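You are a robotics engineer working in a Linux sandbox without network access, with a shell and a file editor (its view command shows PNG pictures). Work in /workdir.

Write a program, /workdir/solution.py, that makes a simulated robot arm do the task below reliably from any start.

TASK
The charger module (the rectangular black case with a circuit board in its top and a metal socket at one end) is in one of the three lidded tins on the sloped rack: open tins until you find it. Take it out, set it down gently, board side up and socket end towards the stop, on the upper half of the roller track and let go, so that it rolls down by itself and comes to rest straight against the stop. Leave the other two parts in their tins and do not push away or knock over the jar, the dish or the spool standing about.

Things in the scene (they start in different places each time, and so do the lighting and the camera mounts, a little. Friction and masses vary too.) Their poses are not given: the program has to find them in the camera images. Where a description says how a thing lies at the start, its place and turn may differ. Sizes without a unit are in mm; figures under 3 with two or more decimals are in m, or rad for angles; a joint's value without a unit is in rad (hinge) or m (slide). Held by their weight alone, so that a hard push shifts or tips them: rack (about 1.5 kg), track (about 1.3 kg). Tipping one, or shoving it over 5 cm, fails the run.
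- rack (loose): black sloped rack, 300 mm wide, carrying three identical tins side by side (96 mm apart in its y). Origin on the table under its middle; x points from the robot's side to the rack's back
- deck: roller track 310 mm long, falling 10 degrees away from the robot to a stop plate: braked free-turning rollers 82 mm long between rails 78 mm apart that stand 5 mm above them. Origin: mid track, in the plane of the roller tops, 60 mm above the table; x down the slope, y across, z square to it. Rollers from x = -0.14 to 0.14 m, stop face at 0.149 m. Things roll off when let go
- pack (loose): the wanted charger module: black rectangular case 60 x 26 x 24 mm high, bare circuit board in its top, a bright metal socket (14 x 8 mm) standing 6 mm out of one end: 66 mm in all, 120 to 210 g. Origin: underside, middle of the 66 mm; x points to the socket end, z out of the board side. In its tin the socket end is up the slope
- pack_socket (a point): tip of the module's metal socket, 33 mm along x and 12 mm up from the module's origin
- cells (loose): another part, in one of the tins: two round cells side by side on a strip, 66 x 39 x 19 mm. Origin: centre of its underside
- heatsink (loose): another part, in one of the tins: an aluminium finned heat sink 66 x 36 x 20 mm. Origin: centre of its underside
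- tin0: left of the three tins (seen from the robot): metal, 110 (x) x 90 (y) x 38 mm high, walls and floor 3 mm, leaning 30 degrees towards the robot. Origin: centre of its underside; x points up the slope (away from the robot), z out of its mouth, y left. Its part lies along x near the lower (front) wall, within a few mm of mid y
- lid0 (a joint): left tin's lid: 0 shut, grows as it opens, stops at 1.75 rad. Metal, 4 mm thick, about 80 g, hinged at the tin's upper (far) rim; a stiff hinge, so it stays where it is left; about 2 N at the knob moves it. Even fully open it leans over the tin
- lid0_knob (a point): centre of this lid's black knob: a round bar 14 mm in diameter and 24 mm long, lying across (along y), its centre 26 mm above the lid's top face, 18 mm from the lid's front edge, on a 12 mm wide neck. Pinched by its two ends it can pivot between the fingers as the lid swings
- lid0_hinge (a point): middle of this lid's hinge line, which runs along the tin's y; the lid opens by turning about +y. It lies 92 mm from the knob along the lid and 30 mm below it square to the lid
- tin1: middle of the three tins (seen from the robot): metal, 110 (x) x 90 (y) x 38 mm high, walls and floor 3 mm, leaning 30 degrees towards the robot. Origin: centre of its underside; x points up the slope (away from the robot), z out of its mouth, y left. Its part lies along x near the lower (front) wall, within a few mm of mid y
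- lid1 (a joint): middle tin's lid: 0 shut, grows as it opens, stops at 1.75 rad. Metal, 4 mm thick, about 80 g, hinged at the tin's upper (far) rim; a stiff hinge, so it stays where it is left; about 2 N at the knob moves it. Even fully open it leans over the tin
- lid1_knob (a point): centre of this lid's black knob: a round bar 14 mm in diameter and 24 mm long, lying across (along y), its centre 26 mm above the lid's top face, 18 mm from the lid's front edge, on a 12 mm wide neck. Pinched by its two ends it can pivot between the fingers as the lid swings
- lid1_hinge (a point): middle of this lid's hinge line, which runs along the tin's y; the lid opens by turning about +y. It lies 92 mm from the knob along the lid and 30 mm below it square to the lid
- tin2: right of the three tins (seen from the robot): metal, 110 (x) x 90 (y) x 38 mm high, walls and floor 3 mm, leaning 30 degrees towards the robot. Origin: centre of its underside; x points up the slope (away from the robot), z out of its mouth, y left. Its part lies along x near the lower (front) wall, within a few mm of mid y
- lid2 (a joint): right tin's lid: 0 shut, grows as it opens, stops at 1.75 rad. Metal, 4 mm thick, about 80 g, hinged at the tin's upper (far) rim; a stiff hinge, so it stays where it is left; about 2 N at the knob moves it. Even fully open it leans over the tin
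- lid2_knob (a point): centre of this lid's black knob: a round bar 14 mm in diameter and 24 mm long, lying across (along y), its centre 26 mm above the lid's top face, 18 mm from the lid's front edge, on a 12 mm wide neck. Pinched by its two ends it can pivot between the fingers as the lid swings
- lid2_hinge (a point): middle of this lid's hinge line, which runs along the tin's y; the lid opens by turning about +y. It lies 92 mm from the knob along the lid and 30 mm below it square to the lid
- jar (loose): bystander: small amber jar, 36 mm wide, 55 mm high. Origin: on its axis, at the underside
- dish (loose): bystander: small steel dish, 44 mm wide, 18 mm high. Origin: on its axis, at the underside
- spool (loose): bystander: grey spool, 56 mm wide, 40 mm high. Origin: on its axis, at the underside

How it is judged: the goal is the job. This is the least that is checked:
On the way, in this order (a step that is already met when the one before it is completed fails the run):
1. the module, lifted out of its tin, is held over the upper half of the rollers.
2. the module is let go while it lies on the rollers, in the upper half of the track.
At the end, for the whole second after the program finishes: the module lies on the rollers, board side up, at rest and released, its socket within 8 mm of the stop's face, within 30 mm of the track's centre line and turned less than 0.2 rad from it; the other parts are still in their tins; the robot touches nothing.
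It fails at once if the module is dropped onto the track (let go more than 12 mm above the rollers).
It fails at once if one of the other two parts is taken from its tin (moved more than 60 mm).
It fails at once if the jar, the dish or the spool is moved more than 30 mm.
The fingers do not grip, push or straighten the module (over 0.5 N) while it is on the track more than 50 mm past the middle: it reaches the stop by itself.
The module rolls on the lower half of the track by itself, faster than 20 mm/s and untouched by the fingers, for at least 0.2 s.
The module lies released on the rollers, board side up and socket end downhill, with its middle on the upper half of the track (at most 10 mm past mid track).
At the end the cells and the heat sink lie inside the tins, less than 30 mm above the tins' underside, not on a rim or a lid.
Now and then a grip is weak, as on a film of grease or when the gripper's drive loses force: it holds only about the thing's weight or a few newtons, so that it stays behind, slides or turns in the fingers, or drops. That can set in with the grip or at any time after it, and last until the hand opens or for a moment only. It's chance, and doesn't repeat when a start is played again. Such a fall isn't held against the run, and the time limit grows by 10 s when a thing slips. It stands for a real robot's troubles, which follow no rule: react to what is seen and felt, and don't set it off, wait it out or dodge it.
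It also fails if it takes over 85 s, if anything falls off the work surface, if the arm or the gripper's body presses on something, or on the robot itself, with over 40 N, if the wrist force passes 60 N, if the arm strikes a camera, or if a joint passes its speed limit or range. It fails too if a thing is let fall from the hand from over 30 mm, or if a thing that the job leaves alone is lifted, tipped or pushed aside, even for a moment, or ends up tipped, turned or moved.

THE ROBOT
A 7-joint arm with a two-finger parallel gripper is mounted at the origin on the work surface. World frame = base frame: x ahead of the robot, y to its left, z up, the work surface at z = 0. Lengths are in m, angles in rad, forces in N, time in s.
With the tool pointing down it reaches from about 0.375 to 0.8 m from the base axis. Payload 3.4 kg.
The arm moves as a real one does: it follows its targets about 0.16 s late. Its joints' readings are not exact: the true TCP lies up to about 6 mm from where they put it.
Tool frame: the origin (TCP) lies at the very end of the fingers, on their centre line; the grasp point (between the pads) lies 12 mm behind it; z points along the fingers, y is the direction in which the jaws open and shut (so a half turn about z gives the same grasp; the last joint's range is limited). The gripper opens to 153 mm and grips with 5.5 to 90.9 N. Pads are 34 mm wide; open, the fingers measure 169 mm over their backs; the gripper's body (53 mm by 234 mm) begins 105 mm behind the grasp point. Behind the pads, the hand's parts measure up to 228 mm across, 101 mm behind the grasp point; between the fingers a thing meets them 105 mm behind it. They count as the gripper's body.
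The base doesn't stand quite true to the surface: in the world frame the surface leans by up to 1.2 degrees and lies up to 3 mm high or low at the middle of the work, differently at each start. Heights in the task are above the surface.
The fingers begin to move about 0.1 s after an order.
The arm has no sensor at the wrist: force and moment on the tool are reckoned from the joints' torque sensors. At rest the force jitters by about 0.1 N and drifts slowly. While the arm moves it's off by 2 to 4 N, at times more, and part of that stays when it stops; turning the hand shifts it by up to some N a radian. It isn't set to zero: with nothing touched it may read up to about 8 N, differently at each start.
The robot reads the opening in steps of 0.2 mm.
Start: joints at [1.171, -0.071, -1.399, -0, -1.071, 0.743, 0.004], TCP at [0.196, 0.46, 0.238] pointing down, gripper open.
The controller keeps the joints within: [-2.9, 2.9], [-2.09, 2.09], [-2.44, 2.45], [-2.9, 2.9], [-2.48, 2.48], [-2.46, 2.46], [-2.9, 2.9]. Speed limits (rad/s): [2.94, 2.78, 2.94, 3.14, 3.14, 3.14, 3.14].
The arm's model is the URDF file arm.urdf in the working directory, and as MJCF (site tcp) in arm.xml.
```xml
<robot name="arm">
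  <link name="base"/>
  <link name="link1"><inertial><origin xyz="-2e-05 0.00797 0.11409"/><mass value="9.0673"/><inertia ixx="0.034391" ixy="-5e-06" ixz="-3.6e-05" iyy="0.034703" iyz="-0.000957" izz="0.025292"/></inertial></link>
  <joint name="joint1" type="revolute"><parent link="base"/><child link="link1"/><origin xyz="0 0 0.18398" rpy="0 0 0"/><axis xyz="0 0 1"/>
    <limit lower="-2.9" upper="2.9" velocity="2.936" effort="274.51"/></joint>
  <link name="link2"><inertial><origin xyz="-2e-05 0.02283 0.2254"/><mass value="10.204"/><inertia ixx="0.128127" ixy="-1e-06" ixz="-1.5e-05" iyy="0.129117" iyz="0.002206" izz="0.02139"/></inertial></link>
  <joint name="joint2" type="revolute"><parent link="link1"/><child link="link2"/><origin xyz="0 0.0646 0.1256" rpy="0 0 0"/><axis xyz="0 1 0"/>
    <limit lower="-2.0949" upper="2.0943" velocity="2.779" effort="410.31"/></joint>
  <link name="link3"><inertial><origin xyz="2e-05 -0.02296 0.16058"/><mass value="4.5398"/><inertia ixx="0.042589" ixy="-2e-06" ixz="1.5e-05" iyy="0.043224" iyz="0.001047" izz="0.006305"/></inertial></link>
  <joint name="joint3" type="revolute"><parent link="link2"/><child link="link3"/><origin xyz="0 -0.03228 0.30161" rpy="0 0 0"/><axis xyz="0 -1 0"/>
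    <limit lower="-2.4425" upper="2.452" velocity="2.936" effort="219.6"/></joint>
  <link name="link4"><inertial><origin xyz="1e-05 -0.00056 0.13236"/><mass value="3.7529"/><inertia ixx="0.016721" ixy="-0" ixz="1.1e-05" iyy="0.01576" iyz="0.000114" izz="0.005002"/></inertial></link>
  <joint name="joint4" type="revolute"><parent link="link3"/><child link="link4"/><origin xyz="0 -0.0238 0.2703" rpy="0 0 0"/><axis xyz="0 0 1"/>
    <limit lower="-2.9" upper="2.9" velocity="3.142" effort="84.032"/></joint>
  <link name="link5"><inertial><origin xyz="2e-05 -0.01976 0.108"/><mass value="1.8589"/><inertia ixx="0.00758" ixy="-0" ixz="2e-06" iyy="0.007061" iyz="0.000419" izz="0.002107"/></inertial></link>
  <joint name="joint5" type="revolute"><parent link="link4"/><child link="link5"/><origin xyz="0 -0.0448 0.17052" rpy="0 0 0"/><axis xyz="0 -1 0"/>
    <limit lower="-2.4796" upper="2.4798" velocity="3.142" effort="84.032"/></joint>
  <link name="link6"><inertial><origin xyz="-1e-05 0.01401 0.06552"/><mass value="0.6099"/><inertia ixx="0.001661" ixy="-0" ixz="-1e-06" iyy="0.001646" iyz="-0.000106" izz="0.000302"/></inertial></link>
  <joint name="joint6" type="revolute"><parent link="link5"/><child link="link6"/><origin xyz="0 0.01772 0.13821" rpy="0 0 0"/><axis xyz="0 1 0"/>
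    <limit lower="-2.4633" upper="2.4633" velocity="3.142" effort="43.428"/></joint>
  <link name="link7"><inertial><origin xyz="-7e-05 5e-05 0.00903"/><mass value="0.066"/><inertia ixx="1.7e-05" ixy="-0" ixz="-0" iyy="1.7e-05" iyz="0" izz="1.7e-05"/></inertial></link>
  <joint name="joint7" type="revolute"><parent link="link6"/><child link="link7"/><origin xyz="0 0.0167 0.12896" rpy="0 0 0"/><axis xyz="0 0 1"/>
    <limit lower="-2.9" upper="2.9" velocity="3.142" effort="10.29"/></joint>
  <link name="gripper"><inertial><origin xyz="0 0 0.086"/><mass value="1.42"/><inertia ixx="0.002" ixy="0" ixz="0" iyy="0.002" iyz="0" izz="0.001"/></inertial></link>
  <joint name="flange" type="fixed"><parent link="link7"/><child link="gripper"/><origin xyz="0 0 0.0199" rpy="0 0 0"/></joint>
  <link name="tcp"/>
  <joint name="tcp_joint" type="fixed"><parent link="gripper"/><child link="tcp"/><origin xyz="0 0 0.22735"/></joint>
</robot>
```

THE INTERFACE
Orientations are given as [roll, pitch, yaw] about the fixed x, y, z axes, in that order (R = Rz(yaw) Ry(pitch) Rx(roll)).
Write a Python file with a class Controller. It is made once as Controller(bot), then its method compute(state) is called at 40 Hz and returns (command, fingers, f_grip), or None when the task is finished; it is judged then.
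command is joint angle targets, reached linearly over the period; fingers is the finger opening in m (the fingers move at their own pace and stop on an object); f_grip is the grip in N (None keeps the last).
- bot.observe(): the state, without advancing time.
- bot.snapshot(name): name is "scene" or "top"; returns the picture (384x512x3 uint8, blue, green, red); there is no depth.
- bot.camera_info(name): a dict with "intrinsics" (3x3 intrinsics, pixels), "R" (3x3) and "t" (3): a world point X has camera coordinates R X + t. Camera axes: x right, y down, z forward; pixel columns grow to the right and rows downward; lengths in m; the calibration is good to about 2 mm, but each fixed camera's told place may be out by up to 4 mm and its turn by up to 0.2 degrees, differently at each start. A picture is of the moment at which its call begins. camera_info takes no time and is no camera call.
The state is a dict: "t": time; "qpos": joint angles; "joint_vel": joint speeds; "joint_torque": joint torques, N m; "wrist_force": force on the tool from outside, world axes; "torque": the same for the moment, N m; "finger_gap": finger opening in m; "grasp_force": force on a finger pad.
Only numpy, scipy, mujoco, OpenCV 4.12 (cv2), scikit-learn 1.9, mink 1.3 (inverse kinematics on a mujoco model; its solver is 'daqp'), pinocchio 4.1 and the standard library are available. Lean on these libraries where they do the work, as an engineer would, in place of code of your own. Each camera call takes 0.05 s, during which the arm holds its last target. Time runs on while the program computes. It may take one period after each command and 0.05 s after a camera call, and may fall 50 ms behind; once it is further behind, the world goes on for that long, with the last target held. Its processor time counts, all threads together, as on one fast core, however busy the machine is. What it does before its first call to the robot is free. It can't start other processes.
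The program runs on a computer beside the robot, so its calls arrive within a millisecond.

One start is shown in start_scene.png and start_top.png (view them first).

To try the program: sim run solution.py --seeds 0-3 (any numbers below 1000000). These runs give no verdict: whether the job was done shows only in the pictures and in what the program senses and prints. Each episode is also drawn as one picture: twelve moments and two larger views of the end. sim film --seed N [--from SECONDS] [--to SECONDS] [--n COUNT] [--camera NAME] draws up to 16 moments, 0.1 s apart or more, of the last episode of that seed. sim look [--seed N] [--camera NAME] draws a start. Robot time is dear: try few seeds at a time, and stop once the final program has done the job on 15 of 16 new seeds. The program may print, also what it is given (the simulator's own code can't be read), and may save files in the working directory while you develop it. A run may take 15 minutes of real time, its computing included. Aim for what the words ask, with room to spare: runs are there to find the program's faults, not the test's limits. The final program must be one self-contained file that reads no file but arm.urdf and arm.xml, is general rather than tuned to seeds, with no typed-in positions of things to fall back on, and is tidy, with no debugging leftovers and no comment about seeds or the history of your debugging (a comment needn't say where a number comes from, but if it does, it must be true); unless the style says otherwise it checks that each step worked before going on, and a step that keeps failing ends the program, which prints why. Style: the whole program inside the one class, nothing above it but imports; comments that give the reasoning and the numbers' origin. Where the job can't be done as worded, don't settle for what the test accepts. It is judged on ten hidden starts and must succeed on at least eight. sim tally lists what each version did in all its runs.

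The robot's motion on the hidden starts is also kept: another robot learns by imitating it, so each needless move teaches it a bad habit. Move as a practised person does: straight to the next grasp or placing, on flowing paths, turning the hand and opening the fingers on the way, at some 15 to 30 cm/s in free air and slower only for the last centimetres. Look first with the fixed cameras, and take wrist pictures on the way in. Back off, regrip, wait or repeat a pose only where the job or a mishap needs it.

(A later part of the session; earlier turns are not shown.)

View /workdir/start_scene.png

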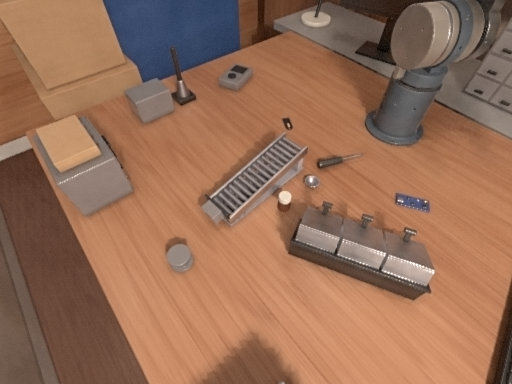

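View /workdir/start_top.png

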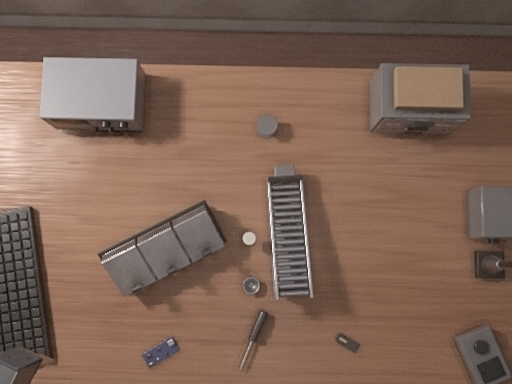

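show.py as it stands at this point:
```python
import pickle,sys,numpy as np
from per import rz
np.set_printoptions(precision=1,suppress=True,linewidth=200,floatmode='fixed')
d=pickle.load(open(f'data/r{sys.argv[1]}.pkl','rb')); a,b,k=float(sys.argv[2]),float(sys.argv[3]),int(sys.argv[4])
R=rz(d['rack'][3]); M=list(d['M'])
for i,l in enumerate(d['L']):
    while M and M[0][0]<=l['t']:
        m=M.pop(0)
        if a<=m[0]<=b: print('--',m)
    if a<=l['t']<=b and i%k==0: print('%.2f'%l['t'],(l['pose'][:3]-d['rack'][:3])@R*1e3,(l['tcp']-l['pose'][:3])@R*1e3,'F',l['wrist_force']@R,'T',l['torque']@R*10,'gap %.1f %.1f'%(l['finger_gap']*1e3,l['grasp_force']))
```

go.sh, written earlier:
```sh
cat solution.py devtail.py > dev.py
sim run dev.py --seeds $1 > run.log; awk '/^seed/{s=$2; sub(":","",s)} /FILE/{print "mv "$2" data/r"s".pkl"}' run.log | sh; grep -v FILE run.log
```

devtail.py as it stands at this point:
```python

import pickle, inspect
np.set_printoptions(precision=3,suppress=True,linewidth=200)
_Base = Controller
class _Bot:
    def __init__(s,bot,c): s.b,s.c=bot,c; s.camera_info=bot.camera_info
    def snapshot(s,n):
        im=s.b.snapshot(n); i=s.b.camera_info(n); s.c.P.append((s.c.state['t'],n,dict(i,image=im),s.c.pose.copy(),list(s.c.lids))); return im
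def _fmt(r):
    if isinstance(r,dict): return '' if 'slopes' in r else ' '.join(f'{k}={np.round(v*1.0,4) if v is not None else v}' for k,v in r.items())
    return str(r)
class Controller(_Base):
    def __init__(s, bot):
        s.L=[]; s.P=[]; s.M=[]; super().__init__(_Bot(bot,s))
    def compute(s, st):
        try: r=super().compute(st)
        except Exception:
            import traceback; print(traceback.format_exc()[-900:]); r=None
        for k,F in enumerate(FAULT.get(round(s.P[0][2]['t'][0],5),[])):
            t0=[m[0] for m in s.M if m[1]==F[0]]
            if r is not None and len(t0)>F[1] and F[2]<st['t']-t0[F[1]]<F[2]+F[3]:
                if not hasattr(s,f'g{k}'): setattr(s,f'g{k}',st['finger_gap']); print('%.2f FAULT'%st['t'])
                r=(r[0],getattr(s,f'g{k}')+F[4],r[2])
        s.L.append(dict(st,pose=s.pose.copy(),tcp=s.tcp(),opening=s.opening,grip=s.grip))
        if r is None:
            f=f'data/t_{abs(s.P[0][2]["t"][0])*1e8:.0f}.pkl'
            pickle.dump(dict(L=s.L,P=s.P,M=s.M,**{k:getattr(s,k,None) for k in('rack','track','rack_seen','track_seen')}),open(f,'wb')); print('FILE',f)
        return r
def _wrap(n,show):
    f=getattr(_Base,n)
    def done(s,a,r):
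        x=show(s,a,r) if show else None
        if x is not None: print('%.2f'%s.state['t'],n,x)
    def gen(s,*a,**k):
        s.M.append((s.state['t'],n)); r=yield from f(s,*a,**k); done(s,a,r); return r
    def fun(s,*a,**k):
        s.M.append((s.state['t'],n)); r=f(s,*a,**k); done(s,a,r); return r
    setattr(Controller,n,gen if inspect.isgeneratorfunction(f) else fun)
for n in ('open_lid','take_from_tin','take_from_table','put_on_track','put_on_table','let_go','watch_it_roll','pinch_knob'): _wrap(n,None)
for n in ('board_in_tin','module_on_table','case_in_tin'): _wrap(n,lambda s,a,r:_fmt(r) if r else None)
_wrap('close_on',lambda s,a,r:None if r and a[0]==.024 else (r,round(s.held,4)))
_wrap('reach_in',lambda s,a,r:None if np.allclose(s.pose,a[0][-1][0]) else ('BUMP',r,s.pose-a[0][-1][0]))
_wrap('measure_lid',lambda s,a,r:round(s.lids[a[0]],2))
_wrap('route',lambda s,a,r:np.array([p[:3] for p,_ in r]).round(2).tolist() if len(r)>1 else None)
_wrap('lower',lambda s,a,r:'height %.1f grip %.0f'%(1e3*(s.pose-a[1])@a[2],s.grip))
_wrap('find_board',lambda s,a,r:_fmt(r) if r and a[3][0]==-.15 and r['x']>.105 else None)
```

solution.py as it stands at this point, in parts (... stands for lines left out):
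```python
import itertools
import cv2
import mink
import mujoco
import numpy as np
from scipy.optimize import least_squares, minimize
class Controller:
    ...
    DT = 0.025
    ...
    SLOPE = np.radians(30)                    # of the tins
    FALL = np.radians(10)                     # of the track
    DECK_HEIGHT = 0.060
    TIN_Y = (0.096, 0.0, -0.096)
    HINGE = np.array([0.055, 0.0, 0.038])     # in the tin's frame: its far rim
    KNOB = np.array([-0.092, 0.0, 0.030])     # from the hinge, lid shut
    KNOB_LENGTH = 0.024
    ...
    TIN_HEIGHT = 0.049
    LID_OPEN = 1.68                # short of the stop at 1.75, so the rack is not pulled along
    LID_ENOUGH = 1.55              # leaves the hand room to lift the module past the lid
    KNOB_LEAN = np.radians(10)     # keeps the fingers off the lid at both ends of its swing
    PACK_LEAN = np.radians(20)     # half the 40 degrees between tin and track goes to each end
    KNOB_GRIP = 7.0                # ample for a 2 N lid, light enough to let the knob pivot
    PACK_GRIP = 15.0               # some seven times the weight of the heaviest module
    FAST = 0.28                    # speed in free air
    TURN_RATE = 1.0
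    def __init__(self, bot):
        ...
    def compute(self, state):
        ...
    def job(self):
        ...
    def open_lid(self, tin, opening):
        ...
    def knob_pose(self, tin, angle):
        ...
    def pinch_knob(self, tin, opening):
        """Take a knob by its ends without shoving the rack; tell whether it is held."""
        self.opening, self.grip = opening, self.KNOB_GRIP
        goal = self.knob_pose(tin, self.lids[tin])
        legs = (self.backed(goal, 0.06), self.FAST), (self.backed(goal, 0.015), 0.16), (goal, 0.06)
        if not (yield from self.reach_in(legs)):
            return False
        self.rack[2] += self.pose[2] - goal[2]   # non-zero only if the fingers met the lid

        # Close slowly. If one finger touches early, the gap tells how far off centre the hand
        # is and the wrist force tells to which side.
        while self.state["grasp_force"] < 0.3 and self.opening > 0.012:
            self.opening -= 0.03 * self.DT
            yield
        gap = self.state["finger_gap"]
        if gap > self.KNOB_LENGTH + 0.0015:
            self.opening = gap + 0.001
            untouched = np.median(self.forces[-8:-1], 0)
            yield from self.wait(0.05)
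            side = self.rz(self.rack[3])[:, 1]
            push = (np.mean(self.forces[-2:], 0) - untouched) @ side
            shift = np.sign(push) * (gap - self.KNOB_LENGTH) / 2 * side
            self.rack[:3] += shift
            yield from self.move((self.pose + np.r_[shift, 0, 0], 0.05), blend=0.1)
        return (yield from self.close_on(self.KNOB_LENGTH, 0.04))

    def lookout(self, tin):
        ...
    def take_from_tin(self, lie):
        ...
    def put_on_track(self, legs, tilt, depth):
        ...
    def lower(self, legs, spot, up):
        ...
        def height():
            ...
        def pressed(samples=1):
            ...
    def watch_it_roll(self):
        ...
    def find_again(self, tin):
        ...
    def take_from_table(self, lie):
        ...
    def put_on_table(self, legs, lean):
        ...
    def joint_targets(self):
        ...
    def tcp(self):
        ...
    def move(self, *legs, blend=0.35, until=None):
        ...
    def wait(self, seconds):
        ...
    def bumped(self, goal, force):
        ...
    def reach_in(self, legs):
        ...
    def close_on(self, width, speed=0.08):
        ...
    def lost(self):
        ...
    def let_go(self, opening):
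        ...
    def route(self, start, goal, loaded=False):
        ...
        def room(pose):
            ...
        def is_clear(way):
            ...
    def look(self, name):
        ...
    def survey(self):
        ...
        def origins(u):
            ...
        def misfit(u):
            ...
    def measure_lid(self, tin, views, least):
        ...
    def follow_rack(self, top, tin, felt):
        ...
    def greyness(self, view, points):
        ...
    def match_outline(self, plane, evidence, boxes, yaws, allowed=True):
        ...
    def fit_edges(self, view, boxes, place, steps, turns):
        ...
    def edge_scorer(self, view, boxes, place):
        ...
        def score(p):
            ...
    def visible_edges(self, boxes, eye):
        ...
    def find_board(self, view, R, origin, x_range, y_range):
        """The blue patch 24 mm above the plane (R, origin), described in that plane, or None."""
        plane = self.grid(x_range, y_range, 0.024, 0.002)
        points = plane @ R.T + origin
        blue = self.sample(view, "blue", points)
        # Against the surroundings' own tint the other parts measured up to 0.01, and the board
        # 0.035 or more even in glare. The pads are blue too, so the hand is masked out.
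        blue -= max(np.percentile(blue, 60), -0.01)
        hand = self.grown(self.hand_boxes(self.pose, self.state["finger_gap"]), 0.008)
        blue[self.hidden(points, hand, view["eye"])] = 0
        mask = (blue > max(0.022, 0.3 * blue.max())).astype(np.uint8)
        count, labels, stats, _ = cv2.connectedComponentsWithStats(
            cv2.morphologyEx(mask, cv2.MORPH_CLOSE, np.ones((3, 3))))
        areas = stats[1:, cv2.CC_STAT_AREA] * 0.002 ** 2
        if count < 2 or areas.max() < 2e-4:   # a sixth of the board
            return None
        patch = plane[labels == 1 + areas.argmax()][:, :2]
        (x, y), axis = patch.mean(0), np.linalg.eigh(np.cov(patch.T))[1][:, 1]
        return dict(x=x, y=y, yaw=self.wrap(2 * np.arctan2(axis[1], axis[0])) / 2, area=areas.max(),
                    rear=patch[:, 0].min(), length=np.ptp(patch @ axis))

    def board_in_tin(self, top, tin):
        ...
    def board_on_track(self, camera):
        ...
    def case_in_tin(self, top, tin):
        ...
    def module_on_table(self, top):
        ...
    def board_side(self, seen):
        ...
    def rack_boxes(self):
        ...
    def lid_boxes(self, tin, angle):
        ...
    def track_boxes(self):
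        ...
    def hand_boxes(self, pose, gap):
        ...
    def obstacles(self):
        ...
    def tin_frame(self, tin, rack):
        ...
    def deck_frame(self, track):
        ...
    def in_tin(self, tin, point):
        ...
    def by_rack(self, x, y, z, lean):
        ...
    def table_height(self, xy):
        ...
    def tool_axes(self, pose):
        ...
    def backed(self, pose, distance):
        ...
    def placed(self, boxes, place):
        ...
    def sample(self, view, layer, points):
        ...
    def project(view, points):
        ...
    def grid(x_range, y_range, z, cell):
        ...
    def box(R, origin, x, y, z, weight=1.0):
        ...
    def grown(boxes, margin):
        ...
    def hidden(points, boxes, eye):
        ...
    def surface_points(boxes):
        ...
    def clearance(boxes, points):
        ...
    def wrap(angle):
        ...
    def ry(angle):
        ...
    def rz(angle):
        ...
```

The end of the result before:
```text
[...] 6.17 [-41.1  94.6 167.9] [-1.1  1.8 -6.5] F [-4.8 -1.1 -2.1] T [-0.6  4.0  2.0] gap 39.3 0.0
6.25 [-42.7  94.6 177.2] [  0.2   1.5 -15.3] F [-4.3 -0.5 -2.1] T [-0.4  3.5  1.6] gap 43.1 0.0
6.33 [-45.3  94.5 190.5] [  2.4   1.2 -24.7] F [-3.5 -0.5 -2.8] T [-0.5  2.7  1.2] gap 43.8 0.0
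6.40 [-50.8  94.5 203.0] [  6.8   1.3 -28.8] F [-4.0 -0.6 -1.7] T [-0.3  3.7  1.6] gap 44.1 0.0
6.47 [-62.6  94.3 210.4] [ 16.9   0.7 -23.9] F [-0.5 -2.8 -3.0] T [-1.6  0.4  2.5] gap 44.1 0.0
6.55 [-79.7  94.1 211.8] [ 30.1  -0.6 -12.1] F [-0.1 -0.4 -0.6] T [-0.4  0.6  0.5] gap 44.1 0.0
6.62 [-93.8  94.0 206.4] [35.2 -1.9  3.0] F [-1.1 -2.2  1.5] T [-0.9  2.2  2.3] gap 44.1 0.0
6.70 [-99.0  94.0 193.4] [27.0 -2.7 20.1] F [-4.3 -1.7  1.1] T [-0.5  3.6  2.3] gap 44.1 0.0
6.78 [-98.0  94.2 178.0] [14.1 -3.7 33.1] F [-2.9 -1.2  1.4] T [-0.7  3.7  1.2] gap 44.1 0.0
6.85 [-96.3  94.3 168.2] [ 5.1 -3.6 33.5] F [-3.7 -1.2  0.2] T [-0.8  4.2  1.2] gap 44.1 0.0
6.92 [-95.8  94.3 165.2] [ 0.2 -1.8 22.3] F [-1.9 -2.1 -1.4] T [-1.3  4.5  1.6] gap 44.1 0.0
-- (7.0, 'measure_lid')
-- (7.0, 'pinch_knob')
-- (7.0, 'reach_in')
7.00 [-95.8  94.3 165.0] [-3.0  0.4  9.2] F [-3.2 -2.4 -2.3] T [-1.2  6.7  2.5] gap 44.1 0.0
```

```bash
cd /workdir; python - <<'E'
s=open('solution.py').read()
s=s.replace('''        legs = (self.backed(goal, 0.06), self.FAST), (self.backed(goal, 0.015), 0.16), (goal, 0.06)
''','''        legs = self.route(self.pose, self.backed(goal, 0.06))
        legs += [(self.backed(goal, 0.015), 0.16), (goal, 0.06)]
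''')
s=s.replace('''        hand = self.grown(self.hand_boxes(self.pose, self.state["finger_gap"]), 0.008)
        blue[self.hidden(points, hand, view["eye"])] = 0''','''        hand = self.hand_boxes(np.r_[self.tcp(), self.pose[3:]], self.state["finger_gap"])
        blue[self.hidden(points, self.grown(hand, 0.01), view["eye"])] = 0''')
open('solution.py','w').write(s)
t=open('devtail.py').read()
t+='''
_pt=Controller.put_on_track
def _tilted(s,legs,tilt,depth):
    d=[F[1] for F in FAULT.get(round(s.P[0][2]['t'][0],5),[]) if F[0]=='tilt']
    return _pt(s,legs,tilt+sum(d),depth)
Controller.put_on_track=_tilted
'''
t=t.replace("if r is not None and len(t0)>F[1]","if r is not None and t0 and len(t0)>F[1]")
open('devtail.py','w').write(t)
E
sh go.sh 3,7,1 "{3:[('put_on_track',0,.5,.15,.004)],7:[('tilt',.6)],1:[('tilt',-.45)]}"; sim film --seed 7 --from 11.8 --to 14.8 --n 16
```

```text
seed 3: ran (18.68 s, 0.26 s of it while the program computed)
  peaks (forces smoothed over 0.04 s; joint_speed as a share of its limit): {'wrist_N': 11.21, 'joint_speed': 0.59}
  printed:
    7.48 measure_lid 1.64
    7.48 board_in_tin tin=0.0 x=-0.023 y=-0.0001 yaw=0.0 ready=1.0
    9.31 close_on (True, 0.0259)
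    9.31 route [[0.52, 0.05, 0.15], [0.65, 0.12, 0.14]]
    9.83 FAULT
    10.26 lower height 39.2 grip 15
    The module slipped from the fingers.
    11.08 board_in_tin tin=0.0 x=-0.023 y=0.0037 yaw=0.0 ready=1.0
    12.91 close_on (True, 0.0259)
    12.91 route [[0.52, 0.05, 0.15], [0.65, 0.12, 0.14]]
    15.96 lower height -0.2 grip 15
    17.08 find_board x=0.1136 y=0.0017 yaw=-0.0146 area=0.0014 rear=0.084 length=0.0581
    17.33 find_board x=0.1138 y=0.0017 yaw=-0.0183 area=0.0014 rear=0.084 length=0.0582
    The module rests against the stop after 17.3 s.
seed 7: ran (16.77 s, 0.24 s of it while the program computed)
  peaks (forces smoothed over 0.04 s; joint_speed as a share of its limit): {'wrist_N': 8.8, 'joint_speed': 0.45}
  printed:
    7.69 measure_lid 1.72
    7.69 board_in_tin tin=0.0 x=-0.023 y=-0.0015 yaw=0.0 ready=1.0
    9.54 close_on (True, 0.0259)
    13.64 lower height 1.8 grip 6
    15.17 find_board x=0.1131 y=0.0032 yaw=-0.0187 area=0.0014 rear=0.084 length=0.0583
    15.42 find_board x=0.1133 y=0.0032 yaw=-0.0184 area=0.0014 rear=0.084 length=0.0582
    The module rests against the stop after 15.4 s.
seed 1: ran (16.79 s, 0.24 s of it while the program computed)
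  peaks (forces smoothed over 0.04 s; joint_speed as a share of its limit): {'wrist_N': 9.68, 'joint_speed': 0.54}
  printed:
    7.69 measure_lid 1.68
    7.69 board_in_tin tin=0.0 x=-0.023 y=0.0025 yaw=0.0 ready=1.0
    9.49 close_on (True, 0.0259)
    9.49 route [[0.36, -0.04, 0.18], [0.52, 0.25, 0.14]]
    13.62 lower height 1.9 grip 6
    15.19 find_board x=0.1181 y=0.0051 yaw=-0.0092 area=0.0014 rear=0.088 length=0.0601
    15.44 find_board x=0.1181 y=0.0052 yaw=-0.012 area=0.0014 rear=0.088 length=0.0601
    The module rests against the stop after 15.4 s.
seed 1 drawn, picture: /workdir/pics/film_55_1.png
seed 3 drawn, picture: /workdir/pics/film_55_3.png
seed 7 drawn, picture: /workdir/pics/film_55_7.png
3 run
picture: /workdir/pics/part_0_7.png
```

View /workdir/pics/part_0_7.png

```bash
cd /workdir; python show.py 7 12 13.9 3;python show.py 1 12 13.9 3
```

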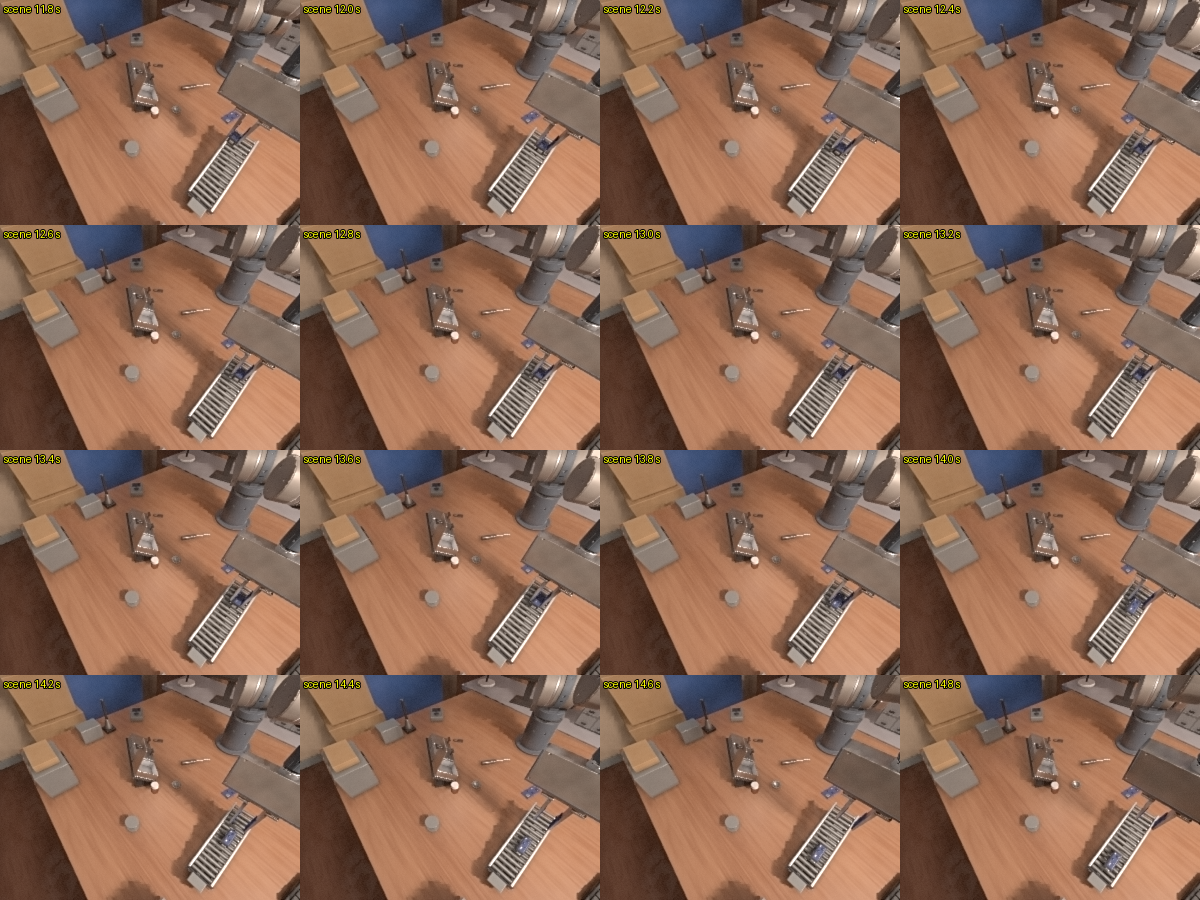

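```text
12.02 [-279.0  453.5  112.9] [ 6.2  0.8 24.7] F [ 2.1 -1.6 -0.3] T [-4.9  0.8  1.2] gap 25.9 14.9
12.09 [-280.0  452.8  106.2] [ 4.0  1.3 20.8] F [ 2.2 -2.4 -0.5] T [-6.1  0.8  1.1] gap 25.9 14.9
12.17 [-280.6  452.3  101.6] [ 2.1 -0.8 14.3] F [ 2.2 -3.6 -1.4] T [-7.4  1.0  0.9] gap 25.9 14.9
12.24 [-281.2  452.0   98.0] [ 1.1 -2.5  9.3] F [ 2.5 -2.4 -1.6] T [-6.1  0.5  1.1] gap 25.9 14.9
12.32 [-281.6  451.7   95.1] [ 1.0 -2.3  7.0] F [ 2.3 -4.4 -1.4] T [-8.4  0.9  0.7] gap 25.9 14.9
12.39 [-280.7  449.6  101.0] [-0.1  0.2 -1.6] F [-0.7 -6.8  7.4] T [-14.1   3.6  -0.6] gap 25.9 15.0
12.47 [-280.7  449.6  100.9] [-0.1  0.3 -1.7] F [ 0.2 -4.7  0.0] T [-9.1  3.2  0.1] gap 25.9 6.0
12.54 [-280.8  449.6  100.4] [0.3 1.1 0.0] F [ 1.1 -2.7 -1.0] T [-6.0  2.1  0.3] gap 25.9 6.0
12.62 [-280.9  449.6   99.3] [0.6 0.9 1.9] F [ 1.2 -2.0 -0.8] T [-5.2  2.0  0.4] gap 25.9 6.0
12.69 [-281.1  449.6   98.2] [0.8 1.0 3.0] F [ 1.1 -1.1 -0.5] T [-4.2  1.9  0.5] gap 25.9 6.0
12.77 [-281.2  449.6   97.1] [0.8 0.7 3.4] F [ 1.2 -1.1 -0.4] T [-4.7  1.8  0.5] gap 25.9 6.0
12.84 [-281.4  449.6   96.0] [0.7 0.1 3.3] F [ 1.8 -1.5 -0.7] T [-4.8  1.3  0.7] gap 25.9 6.0
12.92 [-281.6  449.6   94.9] [ 0.6 -0.1  3.2] F [ 0.5 -1.9  3.1] T [-4.6  3.3  1.0] gap 25.9 6.0
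12.99 [-281.7  449.6   93.7] [ 0.8 -0.2  3.2] F [ 0.5 -2.8  3.4] T [-6.2  2.7  0.4] gap 25.9 6.0
13.07 [-281.9  449.6   92.6] [ 0.7 -0.2  3.1] F [ 1.4 -3.8  4.4] T [-8.2  0.9  0.3] gap 25.9 6.0
13.14 [-282.0  449.6   91.5] [1.1 0.3 3.2] F [ 3.5 -3.9  6.3] T [-7.4 -5.2 -0.3] gap 25.9 6.0
13.22 [-282.2  449.6   90.4] [1.3 0.7 3.4] F [ 5.5 -3.5  6.9] T [-6.2 -8.9 -0.0] gap 25.9 6.0
13.29 [-282.4  449.6   89.3] [1.6 1.1 3.7] F [ 6.1 -3.1  7.6] T [ -5.6 -10.5   0.1] gap 25.9 6.0
13.37 [-282.5  449.6   88.2] [1.7 1.3 3.8] F [ 5.9 -3.1  7.0] T [ -4.6 -10.7  -0.2] gap 25.9 6.0
13.44 [-282.7  449.6   87.1] [1.8 1.4 4.0] F [ 6.2 -2.9  7.6] T [ -4.6 -11.2  -0.0] gap 25.9 6.0
13.52 [-282.9  449.7   85.9] [1.8 1.4 4.0] F [ 6.3 -3.2  7.6] T [ -4.9 -11.3  -0.1] gap 25.9 6.0
13.59 [-281.1  451.1   89.5] [-0.2 -0.1 -0.8] F [ 6.1 -2.6  5.8] T [ -3.6 -10.4   0.1] gap 25.9 6.0
-- (13.6417, 'let_go')
13.67 [-281.1  451.1   89.5] [-0.2 -0.0 -1.2] F [ 4.6 -3.2  5.8] T [-5.7 -6.8  0.1] gap 25.9 6.0
13.74 [-281.1  451.1   89.5] [-0.2  0.0 -1.0] F [ 3.2 -3.3  0.4] T [-6.5 -1.9  0.5] gap 25.9 6.0
13.82 [-281.1  451.1   89.6] [-0.6  0.2 -0.9] F [ 2.4 -3.0  1.4] T [-6.3 -0.1  0.9] gap 34.9 0.0
13.89 [-280.8  451.3   91.5] [-0.8  0.1 -2.6] F [ 2.2 -3.2  1.3] T [-6.6  0.3  0.6] gap 40.6 0.0
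12.02 [187.4 429.2 123.3] [ -4.7 -12.3  18.9] F [ 0.5 -2.6 -1.5] T [ -3.0 -12.8   1.6] gap 25.9 15.0
12.09 [185.9 429.9 113.6] [ 2.2 -7.3 20.0] F [-0.8 -1.3 -0.6] T [ -3.3 -12.7   1.4] gap 25.9 15.0
12.17 [184.7 430.5 106.0] [ 3.9 -4.9 18.9] F [-0.4 -1.2 -3.4] T [ -5.2 -13.3   1.0] gap 25.9 15.0
12.24 [183.8 430.8 100.8] [ 2.7 -3.7 16.6] F [-1.8 -1.2 -1.5] T [ -4.9 -12.0   1.5] gap 25.9 15.0
12.32 [183.2 431.1  96.9] [ 1.5 -2.4 13.6] F [-2.1 -2.4 -2.0] T [ -4.5 -12.5   2.3] gap 25.9 15.0
12.39 [182.7 431.4  93.7] [ 0.5 -1.5 11.4] F [-2.5 -2.2 -2.2] T [ -4.4 -12.4   2.5] gap 25.9 15.0
12.47 [182.3 431.5  91.5] [ 0.5 -1.1  9.4] F [-1.7 -1.2 -0.1] T [ -3.9 -11.0   1.6] gap 25.9 15.0
12.54 [182.1 431.6  90.2] [ 0.8 -0.7  7.2] F [-2.0 -1.3 -0.8] T [ -4.3 -11.6   1.9] gap 25.9 15.0
12.62 [182.9 431.0  96.4] [-1.1  0.2 -0.6] F [-2.3  2.9 13.6] T [11.2  9.8 -3.3] gap 25.9 15.0
12.69 [182.9 431.0  96.4] [-1.4  0.3 -0.4] F [-3.3 -0.6  6.0] T [-1.8  0.1  2.8] gap 25.9 6.0
12.77 [182.8 431.0  95.8] [-0.9  0.2  0.4] F [-3.5 -0.7  2.6] T [-3.7 -6.3  2.5] gap 25.9 6.0
12.84 [182.7 431.1  94.8] [0.0 0.1 1.6] F [-1.7 -1.2  0.3] T [-4.2 -9.6  1.9] gap 25.9 6.0
12.92 [182.5 431.2  93.7] [ 0.4 -0.0  2.7] F [-2.0 -1.1  0.6] T [-4.1 -9.5  1.8] gap 25.9 6.0
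12.99 [182.3 431.3  92.5] [ 0.4 -0.1  3.6] F [-1.6 -1.2  4.4] T [-0.2 -4.6  1.2] gap 25.9 6.0
13.07 [182.2 431.4  91.4] [ 0.7 -0.1  3.9] F [-1.6 -2.4  5.0] T [-2.9 -4.0  3.1] gap 25.9 6.0
13.14 [182.0 431.5  90.3] [ 1.1 -0.3  3.3] F [-1.2 -3.3  2.6] T [-4.8 -9.1  3.7] gap 25.9 6.0
13.22 [181.8 431.6  89.2] [ 1.1 -0.3  2.7] F [-1.1 -2.2  2.8] T [ -3.4 -10.4   2.2] gap 25.9 6.0
13.29 [181.7 431.6  88.1] [ 0.7 -0.2  2.5] F [ 0.6 -1.4  2.8] T [-2.3 -9.7  0.5] gap 25.9 6.0
13.37 [181.5 431.7  87.0] [ 0.5 -0.2  2.5] F [ 0.8 -1.7  3.3] T [-1.6 -9.0  0.4] gap 25.9 6.0
13.44 [181.3 431.8  85.9] [ 0.4 -0.3  2.5] F [ 0.7 -1.1  3.4] T [-1.4 -8.4 -0.1] gap 25.9 6.0
13.52 [181.6 431.6  87.4] [0.0 0.0 0.0] F [ 0.9 -0.6  4.2] T [-0.9 -7.8 -0.3] gap 25.9 6.0
13.59 [181.6 431.6  87.4] [-0.3  0.0 -0.8] F [ 0.4 -1.8  3.1] T [-1.0 -8.3  0.3] gap 25.9 6.0
-- (13.6167, 'let_go')
13.67 [181.6 431.6  87.4] [-0.3  0.1 -0.9] F [ 0.3 -1.6  2.9] T [-1.8 -8.5  0.6] gap 25.9 6.0
13.74 [181.6 431.6  87.4] [-0.4  0.0 -0.9] F [-1.4 -1.7 -0.2] T [-3.7 -9.6  1.6] gap 27.6 0.0
13.82 [181.6 431.5  87.9] [-0.4 -0.0 -1.3] F [-0.7 -1.7 -0.6] T [-3.8 -9.8  1.5] gap 37.8 0.0
13.89 [182.1 431.3  90.9] [-1.1  0.2 -4.1] F [-1.4 -1.2 -1.1] T [ -4.3 -10.4   1.5] gap 41.1 0.0
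```

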